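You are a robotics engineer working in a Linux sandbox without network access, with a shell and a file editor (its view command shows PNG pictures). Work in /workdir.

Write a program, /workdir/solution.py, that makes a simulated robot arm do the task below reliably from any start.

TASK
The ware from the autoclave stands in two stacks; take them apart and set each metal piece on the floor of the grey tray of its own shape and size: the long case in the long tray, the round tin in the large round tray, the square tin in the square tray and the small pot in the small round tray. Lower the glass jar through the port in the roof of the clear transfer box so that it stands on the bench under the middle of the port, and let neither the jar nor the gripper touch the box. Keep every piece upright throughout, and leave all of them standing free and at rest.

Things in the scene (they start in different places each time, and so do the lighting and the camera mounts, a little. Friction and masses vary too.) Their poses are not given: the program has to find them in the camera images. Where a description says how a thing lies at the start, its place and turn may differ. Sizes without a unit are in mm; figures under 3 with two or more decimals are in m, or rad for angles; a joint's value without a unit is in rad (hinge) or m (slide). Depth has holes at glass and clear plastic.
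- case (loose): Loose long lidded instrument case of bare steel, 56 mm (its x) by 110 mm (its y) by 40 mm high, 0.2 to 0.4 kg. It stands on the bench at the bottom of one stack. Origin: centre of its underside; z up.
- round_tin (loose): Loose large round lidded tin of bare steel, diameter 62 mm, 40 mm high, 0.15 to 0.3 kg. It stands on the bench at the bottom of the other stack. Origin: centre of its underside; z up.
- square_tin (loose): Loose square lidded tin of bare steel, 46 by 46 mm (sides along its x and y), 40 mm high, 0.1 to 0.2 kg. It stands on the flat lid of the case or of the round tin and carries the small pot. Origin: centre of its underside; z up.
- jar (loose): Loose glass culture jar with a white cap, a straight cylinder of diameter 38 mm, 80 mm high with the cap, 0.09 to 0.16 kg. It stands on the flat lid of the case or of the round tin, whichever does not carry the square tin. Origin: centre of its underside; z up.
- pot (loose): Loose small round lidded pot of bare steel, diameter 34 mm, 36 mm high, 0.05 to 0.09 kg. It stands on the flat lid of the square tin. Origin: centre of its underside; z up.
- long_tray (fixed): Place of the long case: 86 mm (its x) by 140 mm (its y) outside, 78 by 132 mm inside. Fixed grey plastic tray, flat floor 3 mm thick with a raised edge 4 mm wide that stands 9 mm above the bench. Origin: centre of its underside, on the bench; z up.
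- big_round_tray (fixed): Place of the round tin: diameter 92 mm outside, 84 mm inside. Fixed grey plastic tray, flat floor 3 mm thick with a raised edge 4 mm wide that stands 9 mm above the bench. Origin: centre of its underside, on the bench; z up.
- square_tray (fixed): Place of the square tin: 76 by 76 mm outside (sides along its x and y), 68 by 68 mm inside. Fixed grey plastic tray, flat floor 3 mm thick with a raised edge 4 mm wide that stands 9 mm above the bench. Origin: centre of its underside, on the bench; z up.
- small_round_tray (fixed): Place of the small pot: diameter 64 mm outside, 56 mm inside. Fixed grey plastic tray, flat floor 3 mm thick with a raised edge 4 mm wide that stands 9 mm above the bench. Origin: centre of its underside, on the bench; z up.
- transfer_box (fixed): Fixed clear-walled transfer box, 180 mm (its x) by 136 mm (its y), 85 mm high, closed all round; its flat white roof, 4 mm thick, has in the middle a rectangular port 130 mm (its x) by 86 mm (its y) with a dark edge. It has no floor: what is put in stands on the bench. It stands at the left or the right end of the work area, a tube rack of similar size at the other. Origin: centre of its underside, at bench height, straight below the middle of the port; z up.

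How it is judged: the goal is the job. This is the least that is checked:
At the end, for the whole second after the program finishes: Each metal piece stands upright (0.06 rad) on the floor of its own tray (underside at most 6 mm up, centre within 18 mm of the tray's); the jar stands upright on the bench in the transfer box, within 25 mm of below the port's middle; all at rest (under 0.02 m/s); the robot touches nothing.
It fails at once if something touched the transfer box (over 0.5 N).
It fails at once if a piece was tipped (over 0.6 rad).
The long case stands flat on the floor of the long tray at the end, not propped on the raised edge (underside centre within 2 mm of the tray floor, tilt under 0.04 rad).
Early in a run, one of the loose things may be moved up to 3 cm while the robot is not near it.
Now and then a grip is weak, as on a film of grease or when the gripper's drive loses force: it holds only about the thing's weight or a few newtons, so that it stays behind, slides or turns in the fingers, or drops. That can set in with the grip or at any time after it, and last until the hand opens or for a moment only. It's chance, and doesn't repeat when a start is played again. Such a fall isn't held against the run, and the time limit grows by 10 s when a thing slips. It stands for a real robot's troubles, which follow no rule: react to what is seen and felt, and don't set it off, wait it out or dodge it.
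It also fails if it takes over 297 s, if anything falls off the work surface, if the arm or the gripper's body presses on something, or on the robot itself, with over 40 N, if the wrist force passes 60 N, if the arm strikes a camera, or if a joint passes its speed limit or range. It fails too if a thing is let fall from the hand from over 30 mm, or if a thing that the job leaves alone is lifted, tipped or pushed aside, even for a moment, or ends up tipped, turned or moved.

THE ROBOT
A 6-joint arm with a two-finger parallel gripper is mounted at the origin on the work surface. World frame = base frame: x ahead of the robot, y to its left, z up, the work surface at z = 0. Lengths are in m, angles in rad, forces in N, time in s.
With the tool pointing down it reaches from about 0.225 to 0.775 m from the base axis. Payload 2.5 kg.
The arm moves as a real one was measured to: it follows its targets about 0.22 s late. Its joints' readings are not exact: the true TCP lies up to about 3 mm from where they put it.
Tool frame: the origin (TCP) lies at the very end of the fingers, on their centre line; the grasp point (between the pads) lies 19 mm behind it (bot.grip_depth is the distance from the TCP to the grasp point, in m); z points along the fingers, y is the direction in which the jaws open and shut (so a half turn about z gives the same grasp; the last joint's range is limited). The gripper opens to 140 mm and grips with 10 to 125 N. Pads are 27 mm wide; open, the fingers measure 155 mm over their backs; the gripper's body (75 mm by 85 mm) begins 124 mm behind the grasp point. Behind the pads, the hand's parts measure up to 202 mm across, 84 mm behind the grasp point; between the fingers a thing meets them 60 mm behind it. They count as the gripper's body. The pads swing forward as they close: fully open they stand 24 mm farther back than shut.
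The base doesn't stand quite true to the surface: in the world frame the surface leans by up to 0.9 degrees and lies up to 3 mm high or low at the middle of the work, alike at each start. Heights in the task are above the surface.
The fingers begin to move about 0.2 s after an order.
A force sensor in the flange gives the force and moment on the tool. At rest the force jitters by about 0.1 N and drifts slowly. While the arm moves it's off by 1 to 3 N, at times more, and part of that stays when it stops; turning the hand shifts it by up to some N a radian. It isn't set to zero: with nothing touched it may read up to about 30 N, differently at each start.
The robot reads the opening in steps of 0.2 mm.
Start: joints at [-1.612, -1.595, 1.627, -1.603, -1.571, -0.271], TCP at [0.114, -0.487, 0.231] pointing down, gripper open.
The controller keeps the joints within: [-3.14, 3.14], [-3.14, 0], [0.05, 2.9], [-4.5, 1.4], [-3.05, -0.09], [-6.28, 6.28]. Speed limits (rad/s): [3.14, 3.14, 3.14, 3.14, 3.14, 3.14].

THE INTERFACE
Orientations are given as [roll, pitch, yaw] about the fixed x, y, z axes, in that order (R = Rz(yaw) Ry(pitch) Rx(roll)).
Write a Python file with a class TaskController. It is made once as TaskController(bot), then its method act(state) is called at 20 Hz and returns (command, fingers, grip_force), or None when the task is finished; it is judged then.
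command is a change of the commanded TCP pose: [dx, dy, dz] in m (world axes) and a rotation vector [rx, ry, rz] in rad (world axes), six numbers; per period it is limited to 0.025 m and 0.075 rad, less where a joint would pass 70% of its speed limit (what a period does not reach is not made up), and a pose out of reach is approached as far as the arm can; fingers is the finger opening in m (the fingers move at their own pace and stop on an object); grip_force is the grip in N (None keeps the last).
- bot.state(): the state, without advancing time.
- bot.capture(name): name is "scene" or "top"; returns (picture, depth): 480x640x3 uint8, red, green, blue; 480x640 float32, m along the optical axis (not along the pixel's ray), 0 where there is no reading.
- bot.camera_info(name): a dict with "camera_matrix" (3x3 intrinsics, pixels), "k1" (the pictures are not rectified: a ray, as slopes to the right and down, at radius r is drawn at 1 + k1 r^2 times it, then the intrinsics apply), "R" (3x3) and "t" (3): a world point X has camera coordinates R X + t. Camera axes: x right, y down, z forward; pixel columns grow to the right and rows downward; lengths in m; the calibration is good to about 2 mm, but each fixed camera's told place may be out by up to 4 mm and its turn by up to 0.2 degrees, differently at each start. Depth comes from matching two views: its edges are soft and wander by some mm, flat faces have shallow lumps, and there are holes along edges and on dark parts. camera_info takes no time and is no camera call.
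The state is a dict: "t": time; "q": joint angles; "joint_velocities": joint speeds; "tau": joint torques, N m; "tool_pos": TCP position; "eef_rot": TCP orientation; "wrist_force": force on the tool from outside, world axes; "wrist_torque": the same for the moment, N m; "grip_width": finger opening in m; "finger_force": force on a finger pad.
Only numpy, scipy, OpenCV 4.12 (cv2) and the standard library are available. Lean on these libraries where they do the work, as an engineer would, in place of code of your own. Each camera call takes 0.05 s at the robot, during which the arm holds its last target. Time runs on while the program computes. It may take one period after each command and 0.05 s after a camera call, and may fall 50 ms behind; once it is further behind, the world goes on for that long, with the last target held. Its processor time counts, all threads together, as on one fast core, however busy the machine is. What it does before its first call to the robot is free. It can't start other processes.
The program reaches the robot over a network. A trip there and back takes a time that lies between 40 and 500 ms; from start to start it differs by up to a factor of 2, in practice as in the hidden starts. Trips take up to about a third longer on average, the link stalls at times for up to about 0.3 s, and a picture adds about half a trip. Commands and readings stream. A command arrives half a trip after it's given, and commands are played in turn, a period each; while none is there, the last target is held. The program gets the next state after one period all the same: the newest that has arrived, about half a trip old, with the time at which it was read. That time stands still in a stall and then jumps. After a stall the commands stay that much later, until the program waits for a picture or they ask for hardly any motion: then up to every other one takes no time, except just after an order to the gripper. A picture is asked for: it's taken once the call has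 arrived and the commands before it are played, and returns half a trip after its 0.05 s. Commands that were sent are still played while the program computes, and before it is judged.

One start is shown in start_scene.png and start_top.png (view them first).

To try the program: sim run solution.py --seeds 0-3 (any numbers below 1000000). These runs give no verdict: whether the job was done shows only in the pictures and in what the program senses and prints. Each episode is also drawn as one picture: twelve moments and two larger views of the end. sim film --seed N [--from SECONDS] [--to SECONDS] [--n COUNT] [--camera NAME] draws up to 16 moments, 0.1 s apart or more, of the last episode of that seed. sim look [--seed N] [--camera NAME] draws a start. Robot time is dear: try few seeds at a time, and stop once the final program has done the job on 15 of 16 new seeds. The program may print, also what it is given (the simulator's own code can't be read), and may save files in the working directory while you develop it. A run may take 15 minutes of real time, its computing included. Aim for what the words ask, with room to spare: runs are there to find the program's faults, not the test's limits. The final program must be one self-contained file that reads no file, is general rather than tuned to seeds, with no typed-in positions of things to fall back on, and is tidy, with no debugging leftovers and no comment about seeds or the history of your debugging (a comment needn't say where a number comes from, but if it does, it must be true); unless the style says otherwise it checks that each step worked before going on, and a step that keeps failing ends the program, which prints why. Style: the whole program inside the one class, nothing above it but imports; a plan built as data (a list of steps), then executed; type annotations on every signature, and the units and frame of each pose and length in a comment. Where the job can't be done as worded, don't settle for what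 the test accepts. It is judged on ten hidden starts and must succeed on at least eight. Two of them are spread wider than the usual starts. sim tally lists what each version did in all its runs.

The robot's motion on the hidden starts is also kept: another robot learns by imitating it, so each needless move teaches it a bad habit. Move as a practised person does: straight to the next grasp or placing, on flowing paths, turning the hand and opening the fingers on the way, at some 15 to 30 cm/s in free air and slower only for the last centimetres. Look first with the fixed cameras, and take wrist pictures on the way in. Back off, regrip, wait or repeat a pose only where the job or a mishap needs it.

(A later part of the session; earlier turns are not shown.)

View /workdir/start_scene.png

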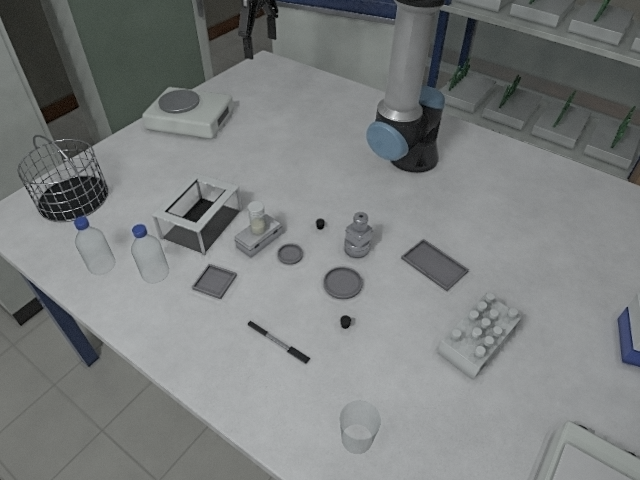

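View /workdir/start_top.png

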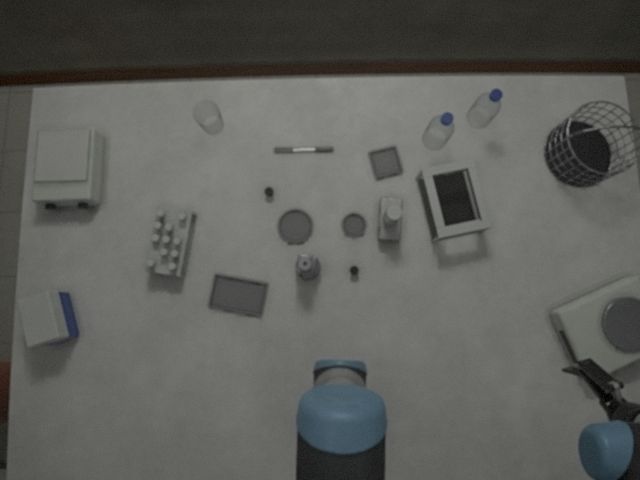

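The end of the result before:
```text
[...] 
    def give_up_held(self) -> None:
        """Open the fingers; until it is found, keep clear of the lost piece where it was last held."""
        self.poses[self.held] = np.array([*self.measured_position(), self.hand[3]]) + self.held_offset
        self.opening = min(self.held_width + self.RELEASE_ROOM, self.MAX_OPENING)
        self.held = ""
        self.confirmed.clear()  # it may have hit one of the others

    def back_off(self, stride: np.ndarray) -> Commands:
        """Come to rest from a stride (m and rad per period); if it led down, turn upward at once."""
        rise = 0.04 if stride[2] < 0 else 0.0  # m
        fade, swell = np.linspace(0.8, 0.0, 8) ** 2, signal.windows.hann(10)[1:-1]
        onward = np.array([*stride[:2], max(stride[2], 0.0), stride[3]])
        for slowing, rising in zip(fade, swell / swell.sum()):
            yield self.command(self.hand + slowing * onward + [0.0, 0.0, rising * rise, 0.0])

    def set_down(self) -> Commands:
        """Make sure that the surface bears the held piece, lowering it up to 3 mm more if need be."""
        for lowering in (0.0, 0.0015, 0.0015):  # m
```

```bash
cd /workdir; md5sum solution.py; sim run solution.py --seeds 100-107
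```

```text
f4112906ea9ecbc3be01e1583d76cc93  solution.py
seed 100: ran (45.53 s, 0.53 s of it while the program computed)
  peaks (forces smoothed over 0.04 s; joint_speed as a share of its limit): {'wrist_N': 19.37, 'joint_speed': 0.28}
  printed:
    43.3 s: every piece has been seen standing at its place.
seed 101: ran (47.74 s, 0.53 s of it while the program computed)
  peaks (forces smoothed over 0.04 s; joint_speed as a share of its limit): {'wrist_N': 26.13, 'joint_speed': 0.23}
  printed:
    8.2 s: 'place pot' failed: it slipped from the fingers.
    45.6 s: every piece has been seen standing at its place.
seed 102: ran (45.0 s, 0.51 s of it while the program computed)
  peaks (forces smoothed over 0.04 s; joint_speed as a share of its limit): {'wrist_N': 19.29, 'joint_speed': 0.35}
  printed:
    42.5 s: every piece has been seen standing at its place.
seed 103: ran (50.17 s, 0.52 s of it while the program computed)
  peaks (forces smoothed over 0.04 s; joint_speed as a share of its limit): {'wrist_N': 17.97, 'joint_speed': 0.29}
  printed:
    47.6 s: every piece has been seen standing at its place.
seed 104: ran (46.87 s, 0.53 s of it while the program computed)
  peaks (forces smoothed over 0.04 s; joint_speed as a share of its limit): {'wrist_N': 16.07, 'joint_speed': 0.42}
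  printed:
    21.9 s: 'place square_tin' failed: it slipped from the fingers.
    44.6 s: every piece has been seen standing at its place.
seed 105: ran (41.35 s, 0.47 s of it while the program computed)
  peaks (forces smoothed over 0.04 s; joint_speed as a share of its limit): {'wrist_N': 18.28, 'joint_speed': 0.27}
  printed:
    39.1 s: every piece has been seen standing at its place.
seed 106: ran (46.28 s, 0.43 s of it while the program computed)
  peaks (forces smoothed over 0.04 s; joint_speed as a share of its limit): {'wrist_N': 17.25, 'joint_speed': 0.27}
  printed:
    43.7 s: every piece has been seen standing at its place.
seed 107: ran (44.35 s, 0.49 s of it while the program computed)
  peaks (forces smoothed over 0.04 s; joint_speed as a share of its limit): {'wrist_N': 21.98, 'joint_speed': 0.36}
  printed:
    42.1 s: every piece has been seen standing at its place.
seed 100 drawn, picture: /workdir/pics/film_50_100.png
seed 101 drawn, picture: /workdir/pics/film_50_101.png
seed 102 drawn, picture: /workdir/pics/film_50_102.png
seed 103 drawn, picture: /workdir/pics/film_50_103.png
seed 104 drawn, picture: /workdir/pics/film_50_104.png
seed 105 drawn, picture: /workdir/pics/film_50_105.png
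seed 106 drawn, picture: /workdir/pics/film_50_106.png
seed 107 drawn, picture: /workdir/pics/film_50_107.png
8 run
```

```bash
cd /workdir; cat > ends.py <<'E'
import cv2,glob,sys,numpy as np
T=[]
for s in sys.argv[2:]:
    im=cv2.imread(sorted(glob.glob(f'pics/film_*_{s}.png'))[-1])[675:]
    t=np.hstack([im[90:320,70:520],im[130:360,690:1160]]); t=np.clip(cv2.resize(t,None,fx=1.9,fy=1.9,interpolation=cv2.INTER_CUBIC)*1.35,0,255).astype(np.uint8)
    cv2.putText(t,s,(5,25),0,0.9,(0,0,255),2); T.append(t)
cv2.imwrite(sys.argv[1],np.vstack(T))
E
python3 ends.py pics/e1.png 100 101 102 103; python3 ends.py pics/e2.png 104 105 106 107; sim tally | tail -4
```

View /workdir/pics/e1.png

View /workdir/pics/e2.png

```text
version 8, dev.py: 8 runs, on seeds 9-16; peak wrist force 22 N, highest fall 0 mm, largest shift of a thing to be left alone 0 mm
version 9, f1.py: 1 runs, on seeds 17; peak wrist force 16 N, highest fall 0 mm, largest shift of a thing to be left alone 0 mm
version 10, f2.py: 1 runs, on seeds 18; peak wrist force 15 N, highest fall 68 mm, largest shift of a thing to be left alone 0 mm
version 11, solution.py as it stands: 8 runs, on seeds 100-107; peak wrist force 26 N, highest fall 0 mm, largest shift of a thing to be left alone 0 mm
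```

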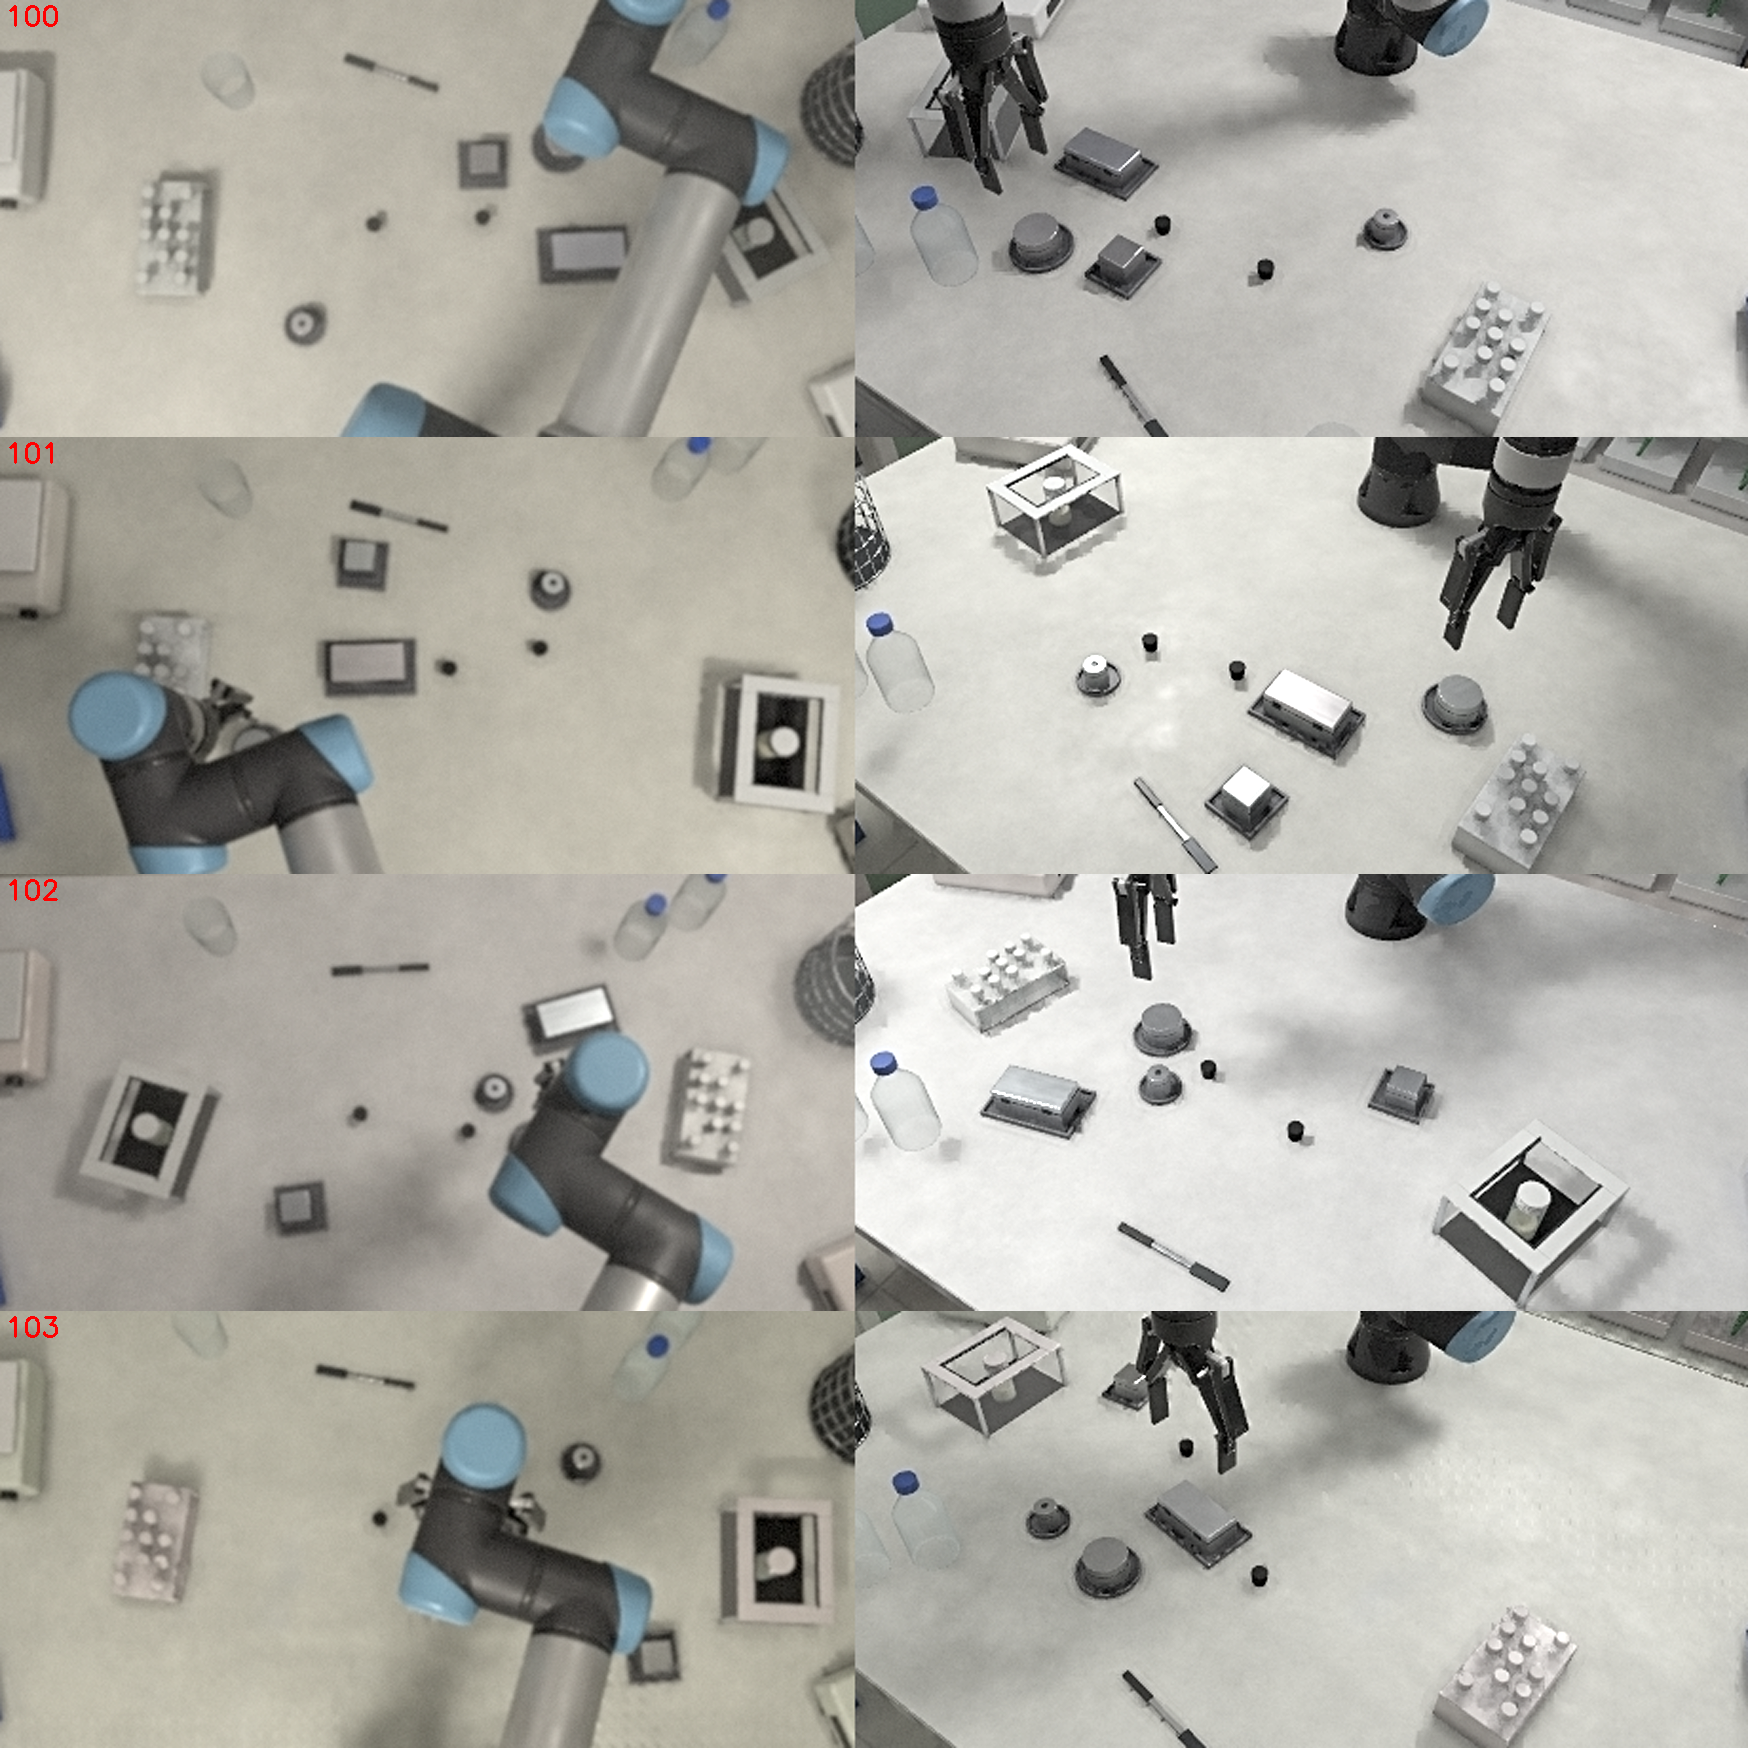

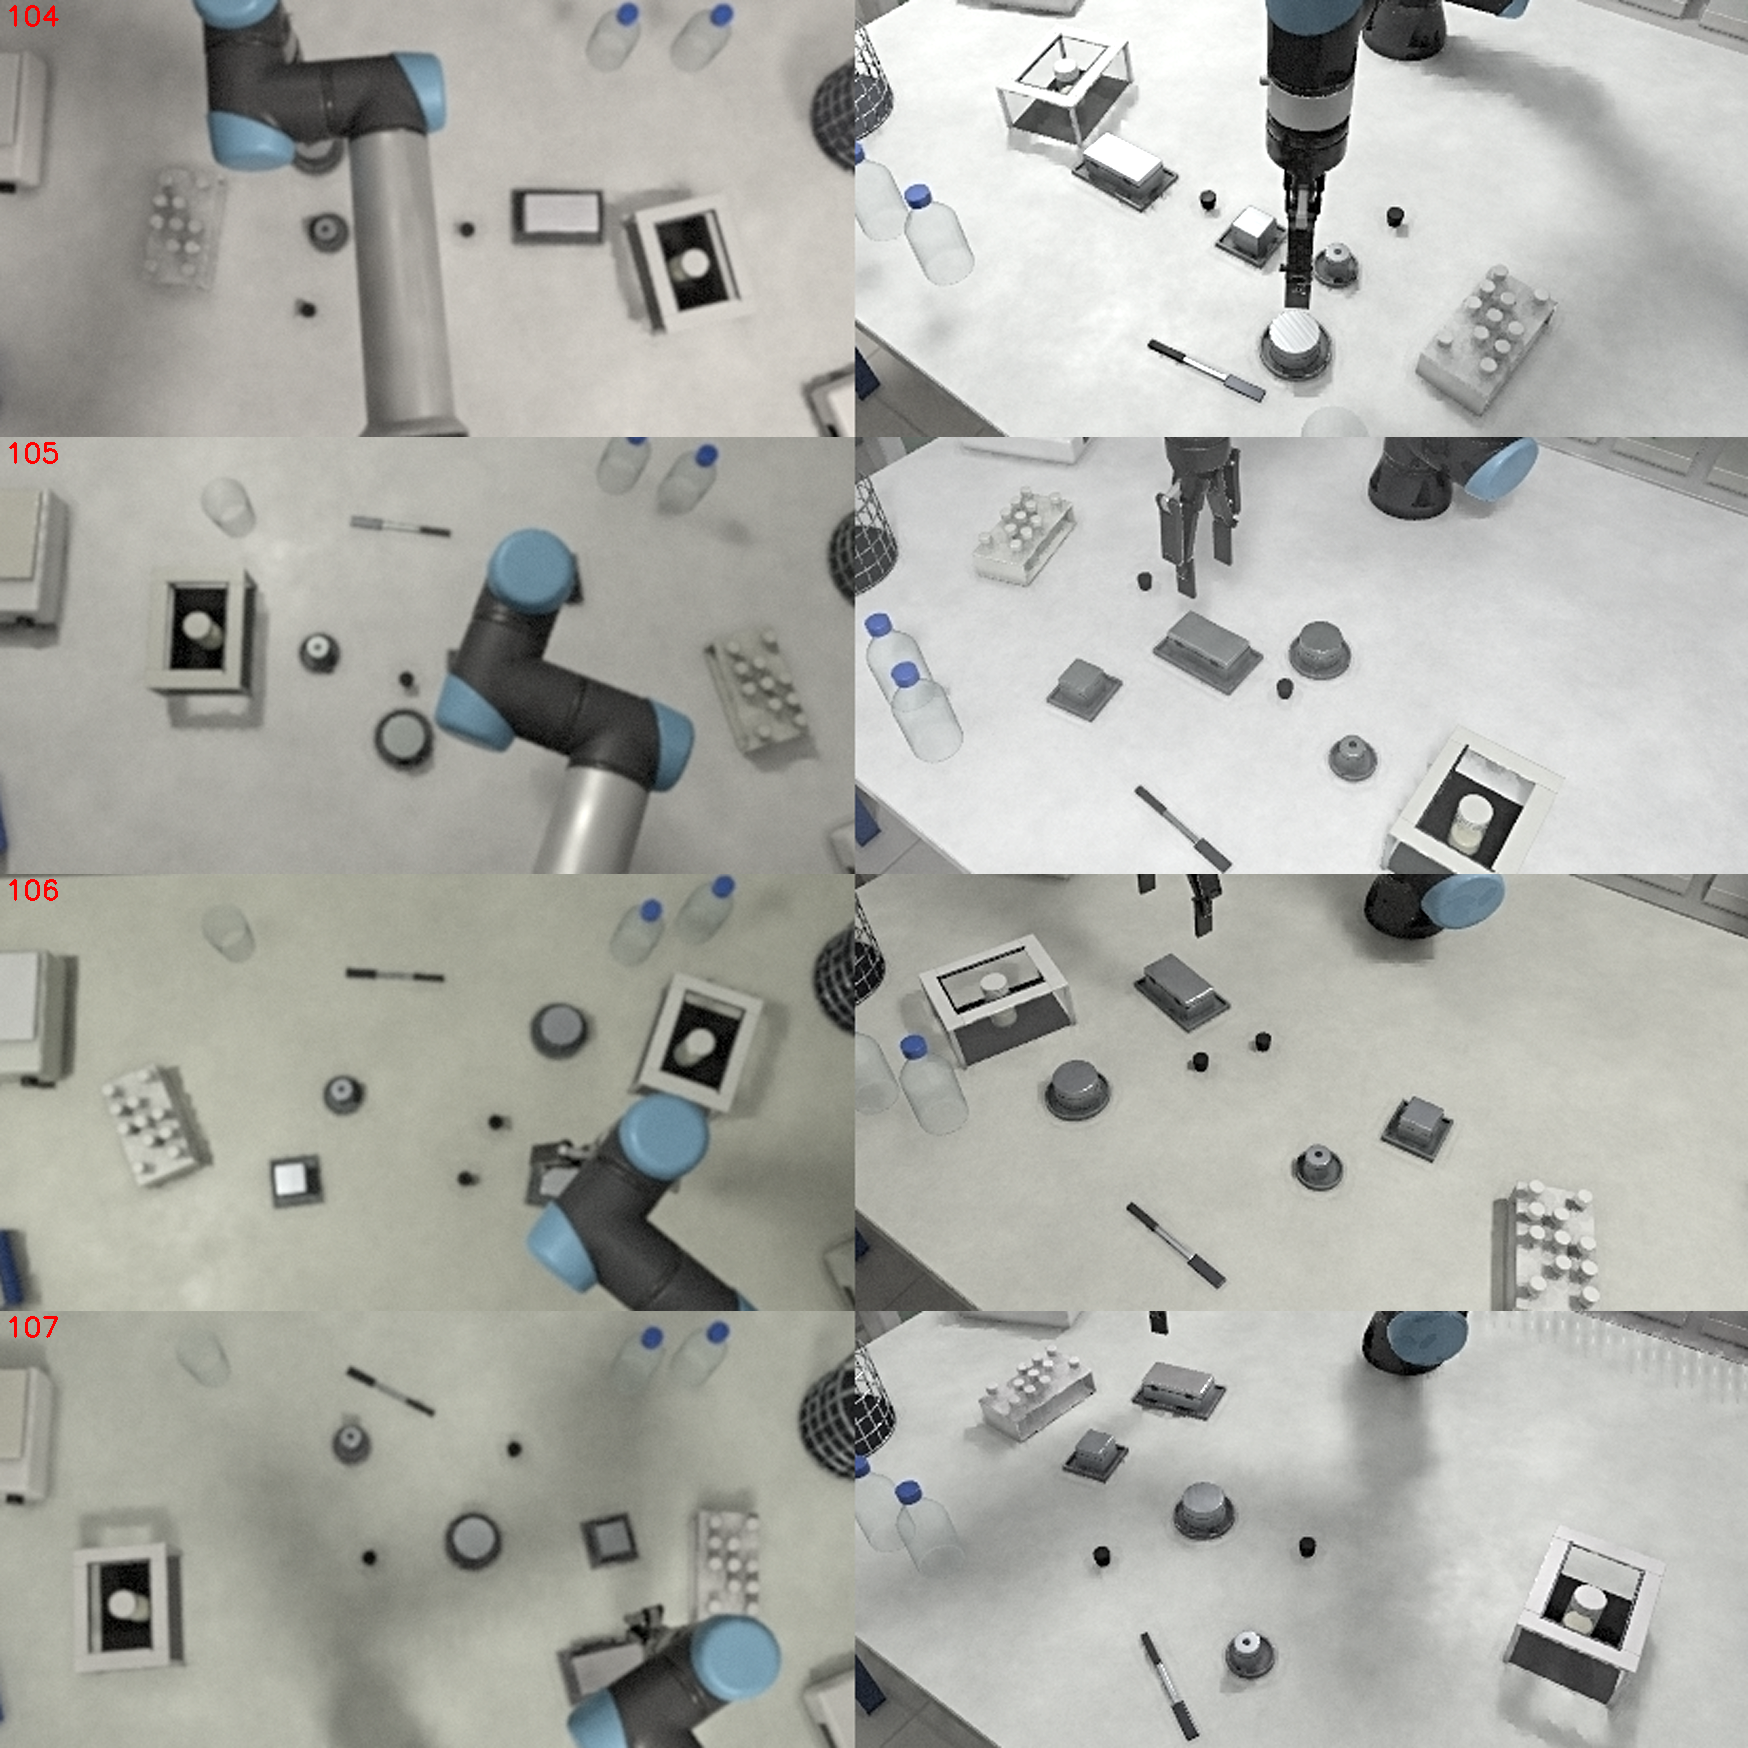

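```bash
cd /workdir; sim run solution.py --seeds 108-115 | grep -v drawn; python3 ends.py pics/e1.png 108 109 110 111; python3 ends.py pics/e2.png 112 113 114 115; sim tally | tail -1; md5sum solution.py
```

View /workdir/pics/e1.png

View /workdir/pics/e2.png

```text
seed 108: ran (46.67 s, 0.54 s of it while the program computed)
  peaks (forces smoothed over 0.04 s; joint_speed as a share of its limit): {'wrist_N': 25.32, 'joint_speed': 0.29}
  printed:
    44.3 s: every piece has been seen standing at its place.
seed 109: ran (42.38 s, 0.53 s of it while the program computed)
  peaks (forces smoothed over 0.04 s; joint_speed as a share of its limit): {'wrist_N': 25.51, 'joint_speed': 0.26}
  printed:
    40.4 s: every piece has been seen standing at its place.
seed 110: ran (44.31 s, 0.45 s of it while the program computed)
  peaks (forces smoothed over 0.04 s; joint_speed as a share of its limit): {'wrist_N': 15.84, 'joint_speed': 0.27}
  printed:
    41.9 s: every piece has been seen standing at its place.
seed 111: ran (44.71 s, 0.49 s of it while the program computed)
  peaks (forces smoothed over 0.04 s; joint_speed as a share of its limit): {'wrist_N': 15.69, 'joint_speed': 0.4}
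  printed:
    42.2 s: every piece has been seen standing at its place.
seed 112: ran (44.2 s, 0.59 s of it while the program computed)
  peaks (forces smoothed over 0.04 s; joint_speed as a share of its limit): {'wrist_N': 16.79, 'joint_speed': 0.25}
  printed:
    21.5 s: 'place square_tin' failed: it slipped from the fingers.
    42.2 s: every piece has been seen standing at its place.
seed 113: ran (49.9 s, 0.52 s of it while the program computed)
  peaks (forces smoothed over 0.04 s; joint_speed as a share of its limit): {'wrist_N': 14.68, 'joint_speed': 0.31}
  printed:
    8.2 s: 'place pot' failed: it slipped from the fingers.
    28.2 s: 'place square_tin' failed: it slipped from the fingers.
    47.8 s: every piece has been seen standing at its place.
seed 114: ran (38.88 s, 0.53 s of it while the program computed)
  peaks (forces smoothed over 0.04 s; joint_speed as a share of its limit): {'wrist_N': 14.19, 'joint_speed': 0.31}
  printed:
    36.8 s: every piece has been seen standing at its place.
seed 115: ran (47.41 s, 0.54 s of it while the program computed)
  peaks (forces smoothed over 0.04 s; joint_speed as a share of its limit): {'wrist_N': 15.0, 'joint_speed': 0.28}
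  printed:
    44.9 s: every piece has been seen standing at its place.
8 run
version 11, solution.py as it stands: 16 runs, on seeds 100-115; peak wrist force 26 N, highest fall 0 mm, largest shift of a thing to be left alone 0 mm
f4112906ea9ecbc3be01e1583d76cc93  solution.py
```

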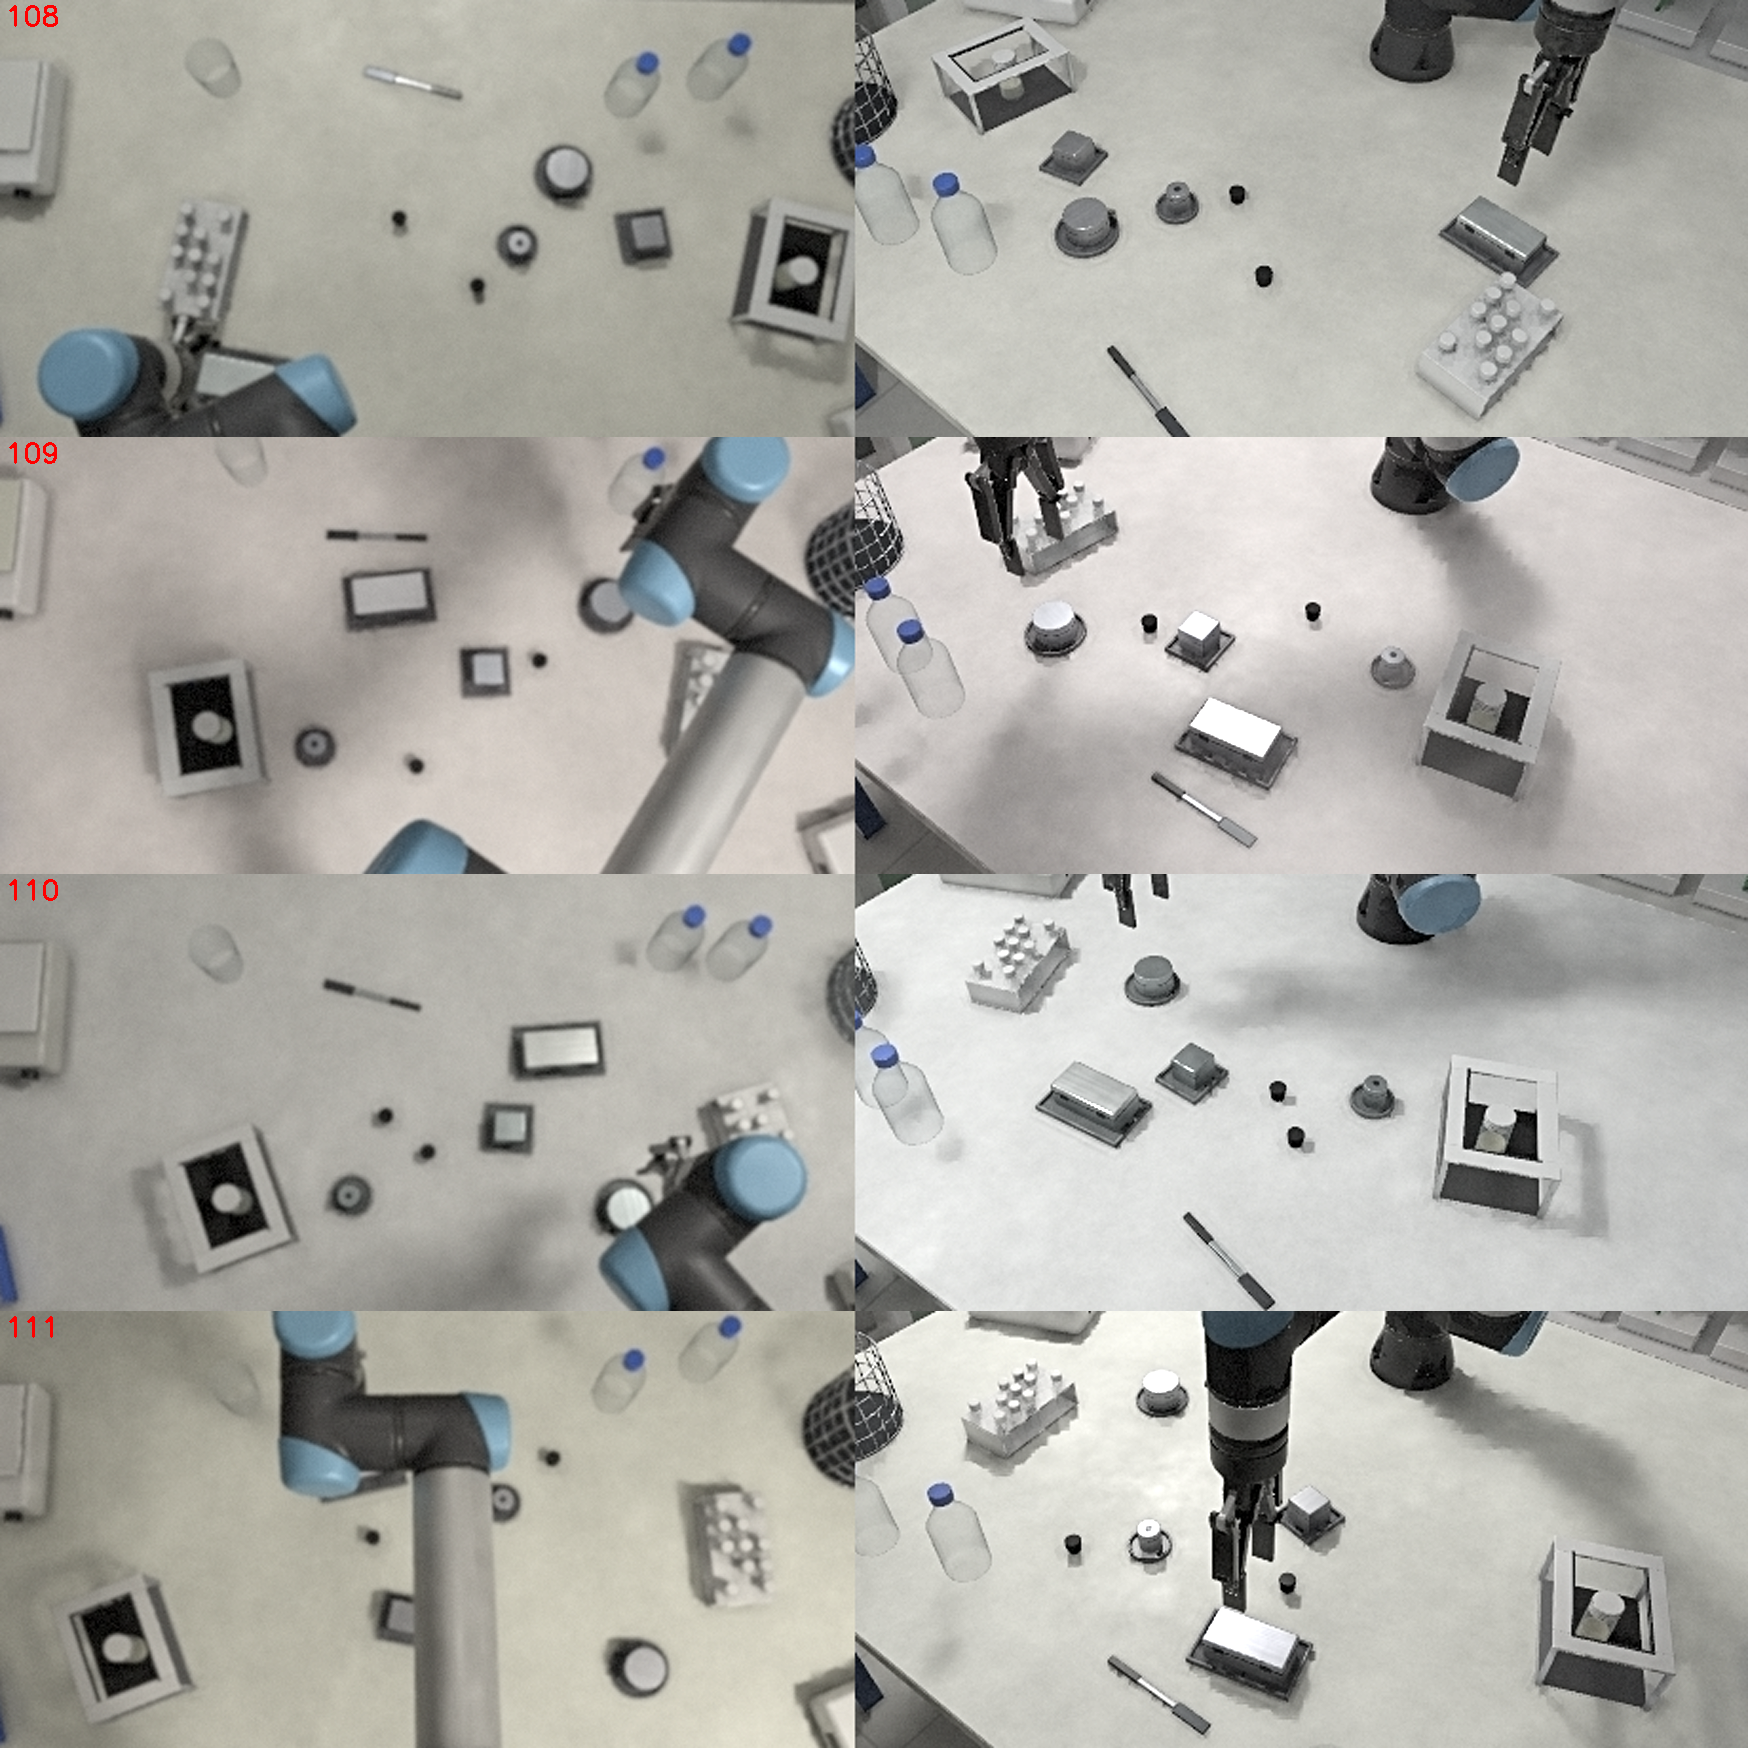

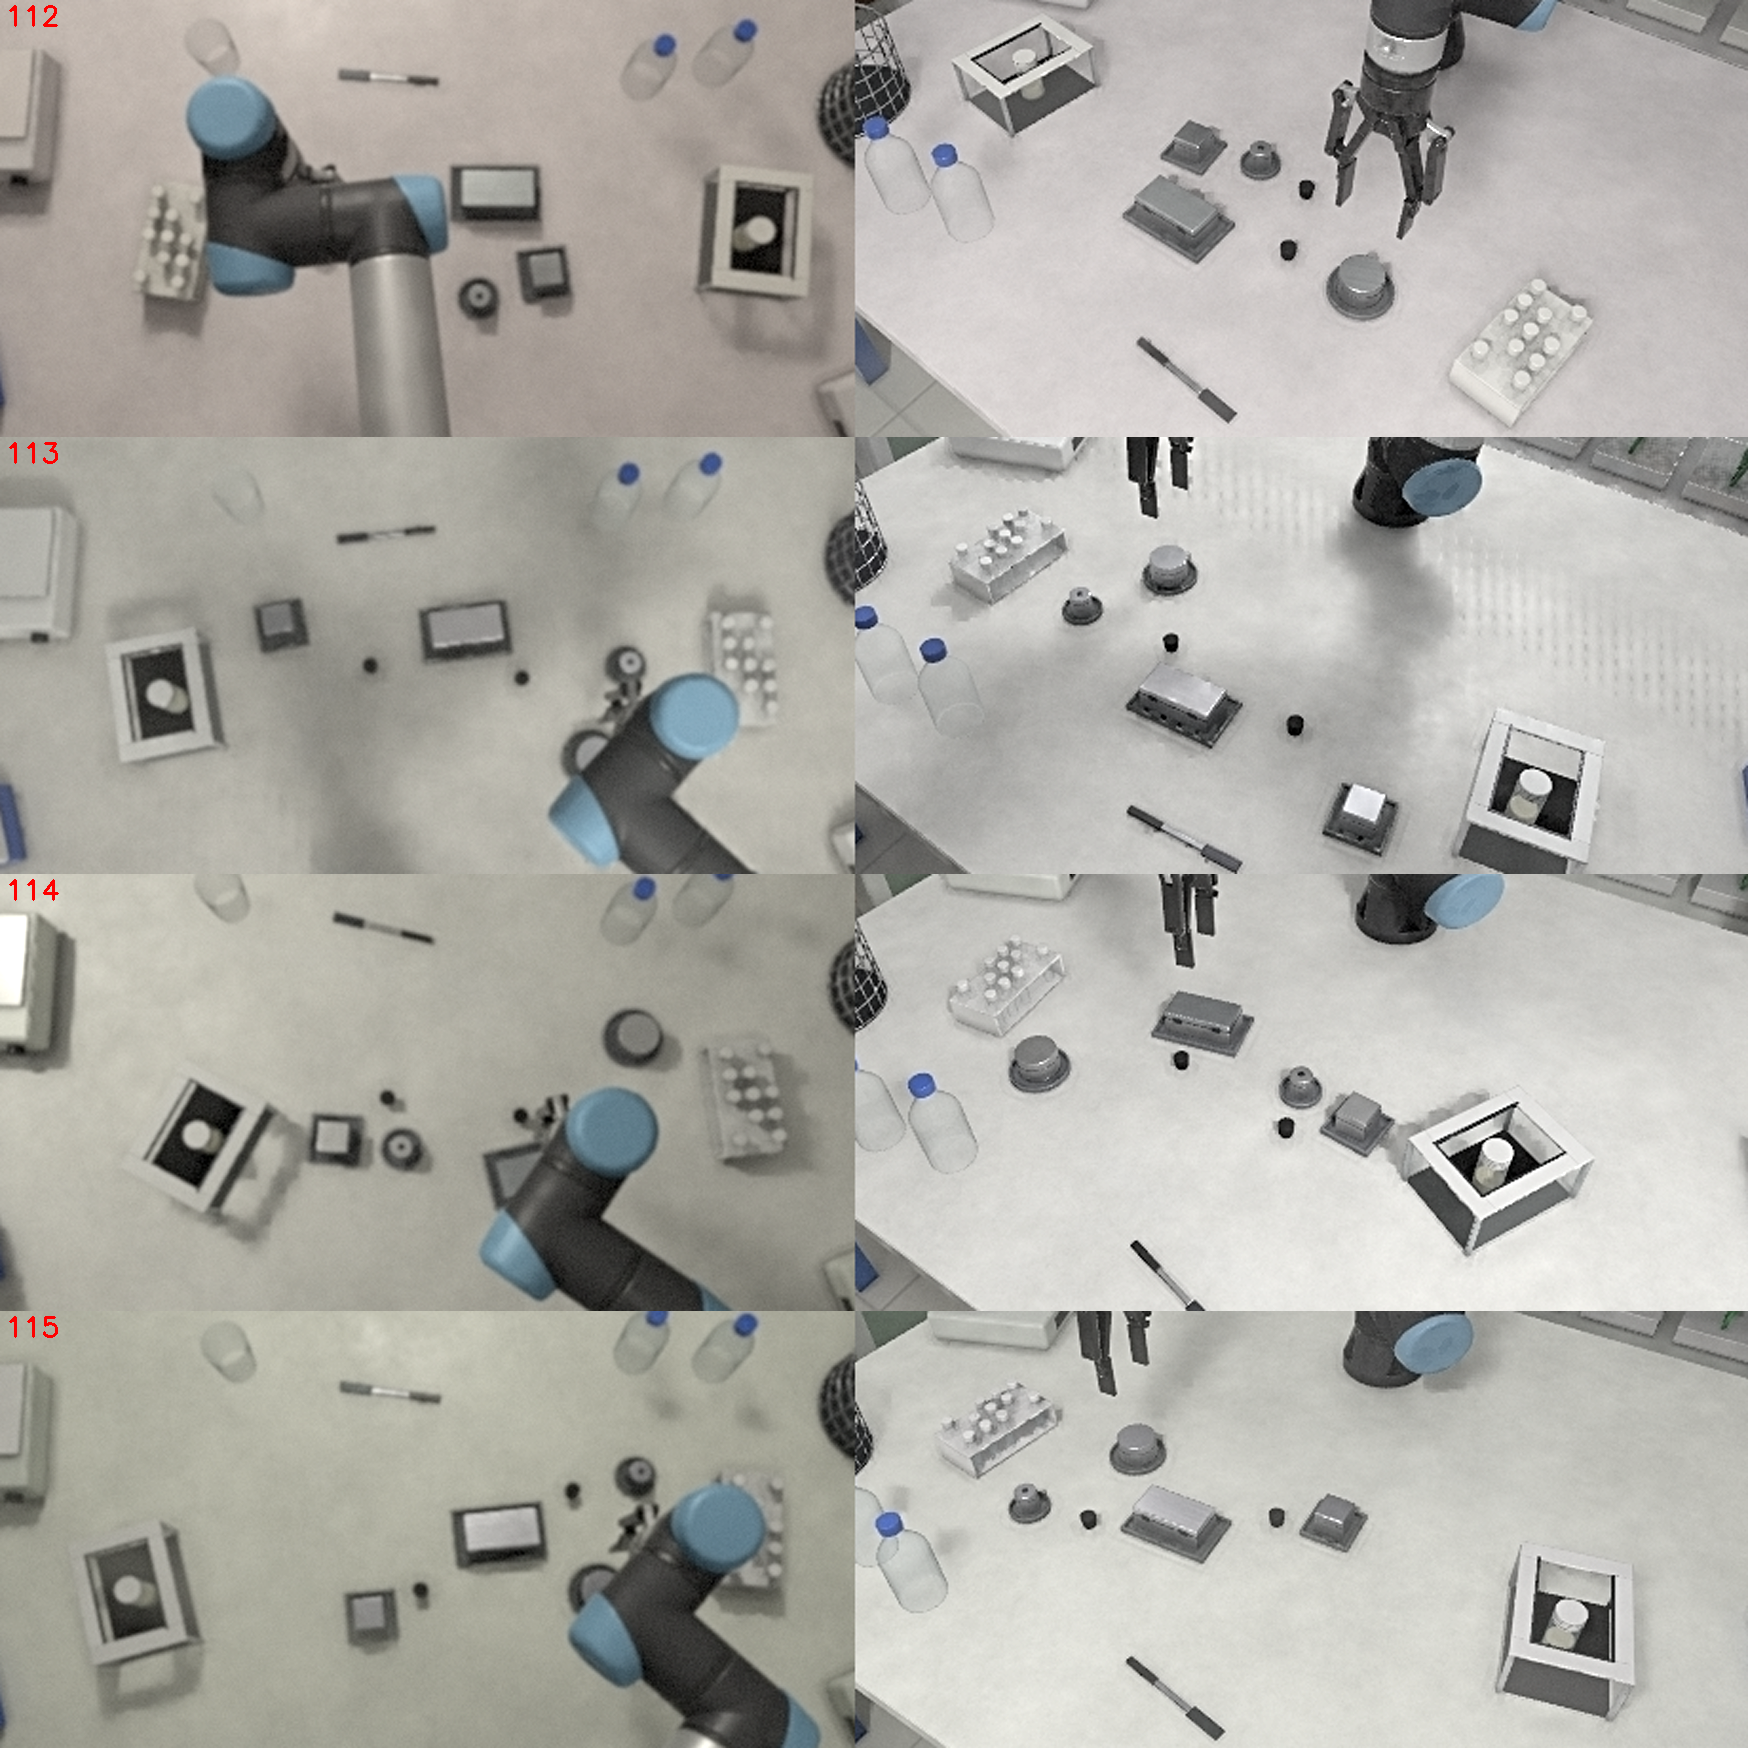

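```bash
cd /workdir; rm -f pics/part_*; sim film --seed 101 --from 7.6 --to 9.4 --n 4; sim film --seed 104 --from 21.3 --to 23.1 --n 4; sim film --seed 112 --from 20.9 --to 22.7 --n 4; sim film --seed 113 --from 7.6 --to 9.4 --n 4; cp pics/part_*113.png pics/s113a.png; sim film --seed 113 --from 27.6 --to 29.4 --n 4; python3 - <<'E'
import cv2,glob,os,numpy as np
f=[glob.glob(f'pics/part_*_{s}.png')[0] for s in (101,104,112)]+['pics/s113a.png',max(glob.glob('pics/part_*_113.png'),key=os.path.getmtime)]
I=[cv2.imread(x) for x in f]; print([i.shape for i in I])
cv2.imwrite('pics/a.png',np.clip(np.vstack(I)*1.3,0,255).astype(np.uint8))
E
```

View /workdir/pics/a.png

```text
picture: /workdir/pics/part_0_101.png
picture: /workdir/pics/part_1_104.png
picture: /workdir/pics/part_2_112.png
picture: /workdir/pics/part_3_113.png
picture: /workdir/pics/part_4_113.png
[(900, 1200, 3), (900, 1200, 3), (900, 1200, 3), (900, 1200, 3), (900, 1200, 3)]
```

```text
read_image /workdir/pics/a.png failed: ret.returncode=1, ret.stderr=b'convert: the picture is 1200x4500 pixels; each side may be at most 4096\n'
```

```bash
cd /workdir; python3 - <<'E'
import cv2,numpy as np
a=cv2.imread('pics/a.png'); R=[]
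for i in range(5):
    b=a[i*900:(i+1)*900]; R.append(np.hstack([b[y+60:y+390,x+90:x+540] for y in (0,450) for x in (0,600)]))
cv2.imwrite('pics/b.png',np.vstack(R))
E
```

View /workdir/pics/b.png

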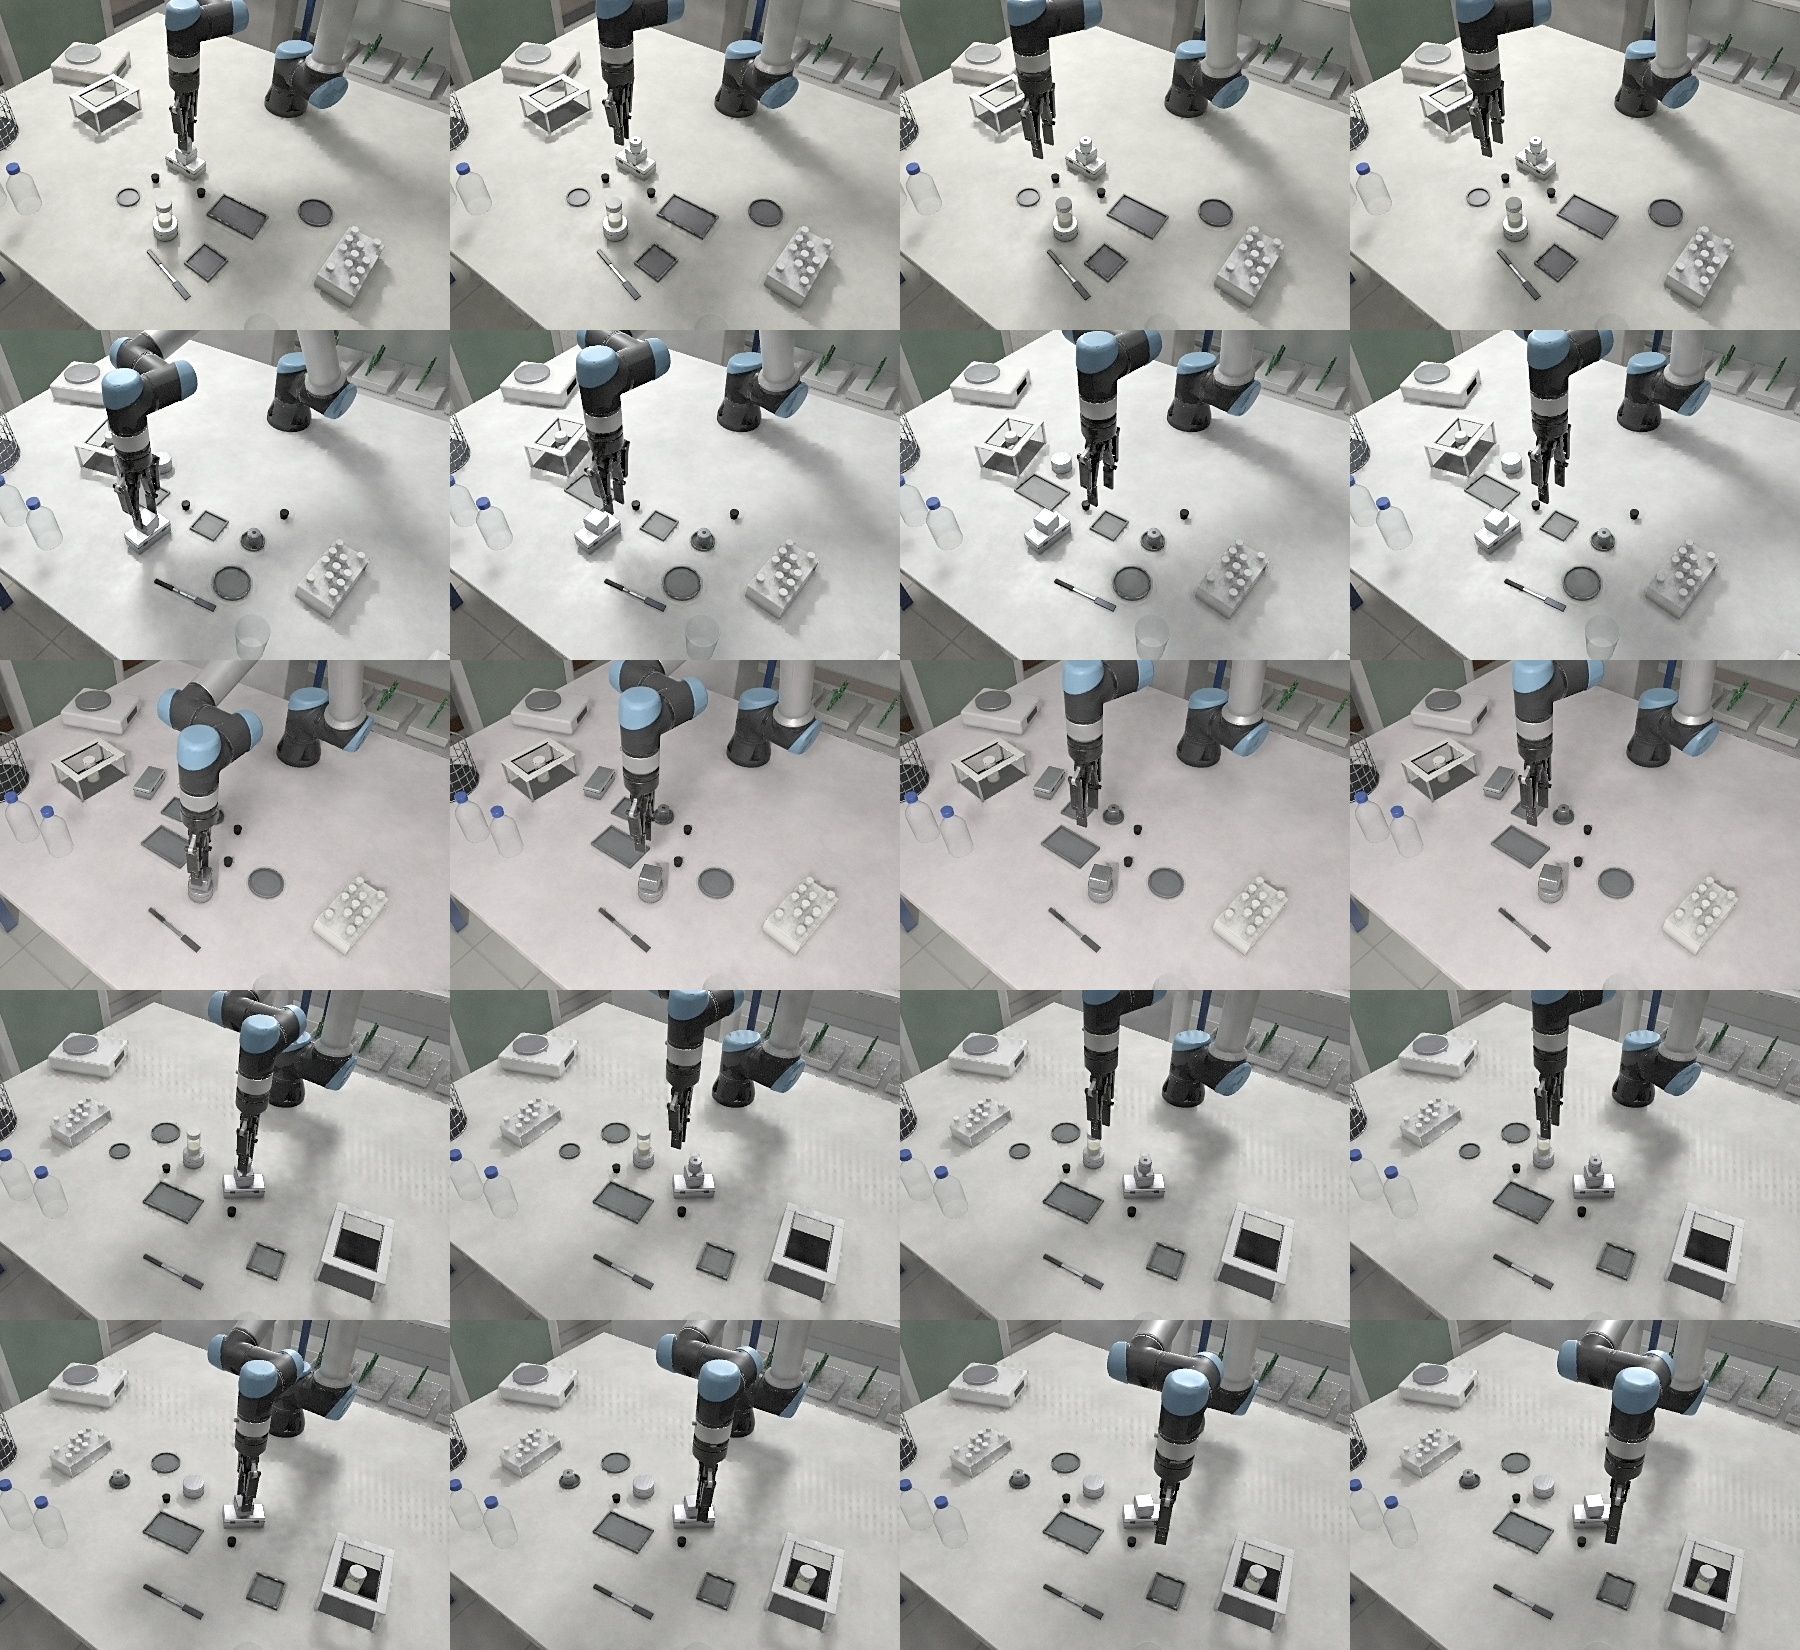

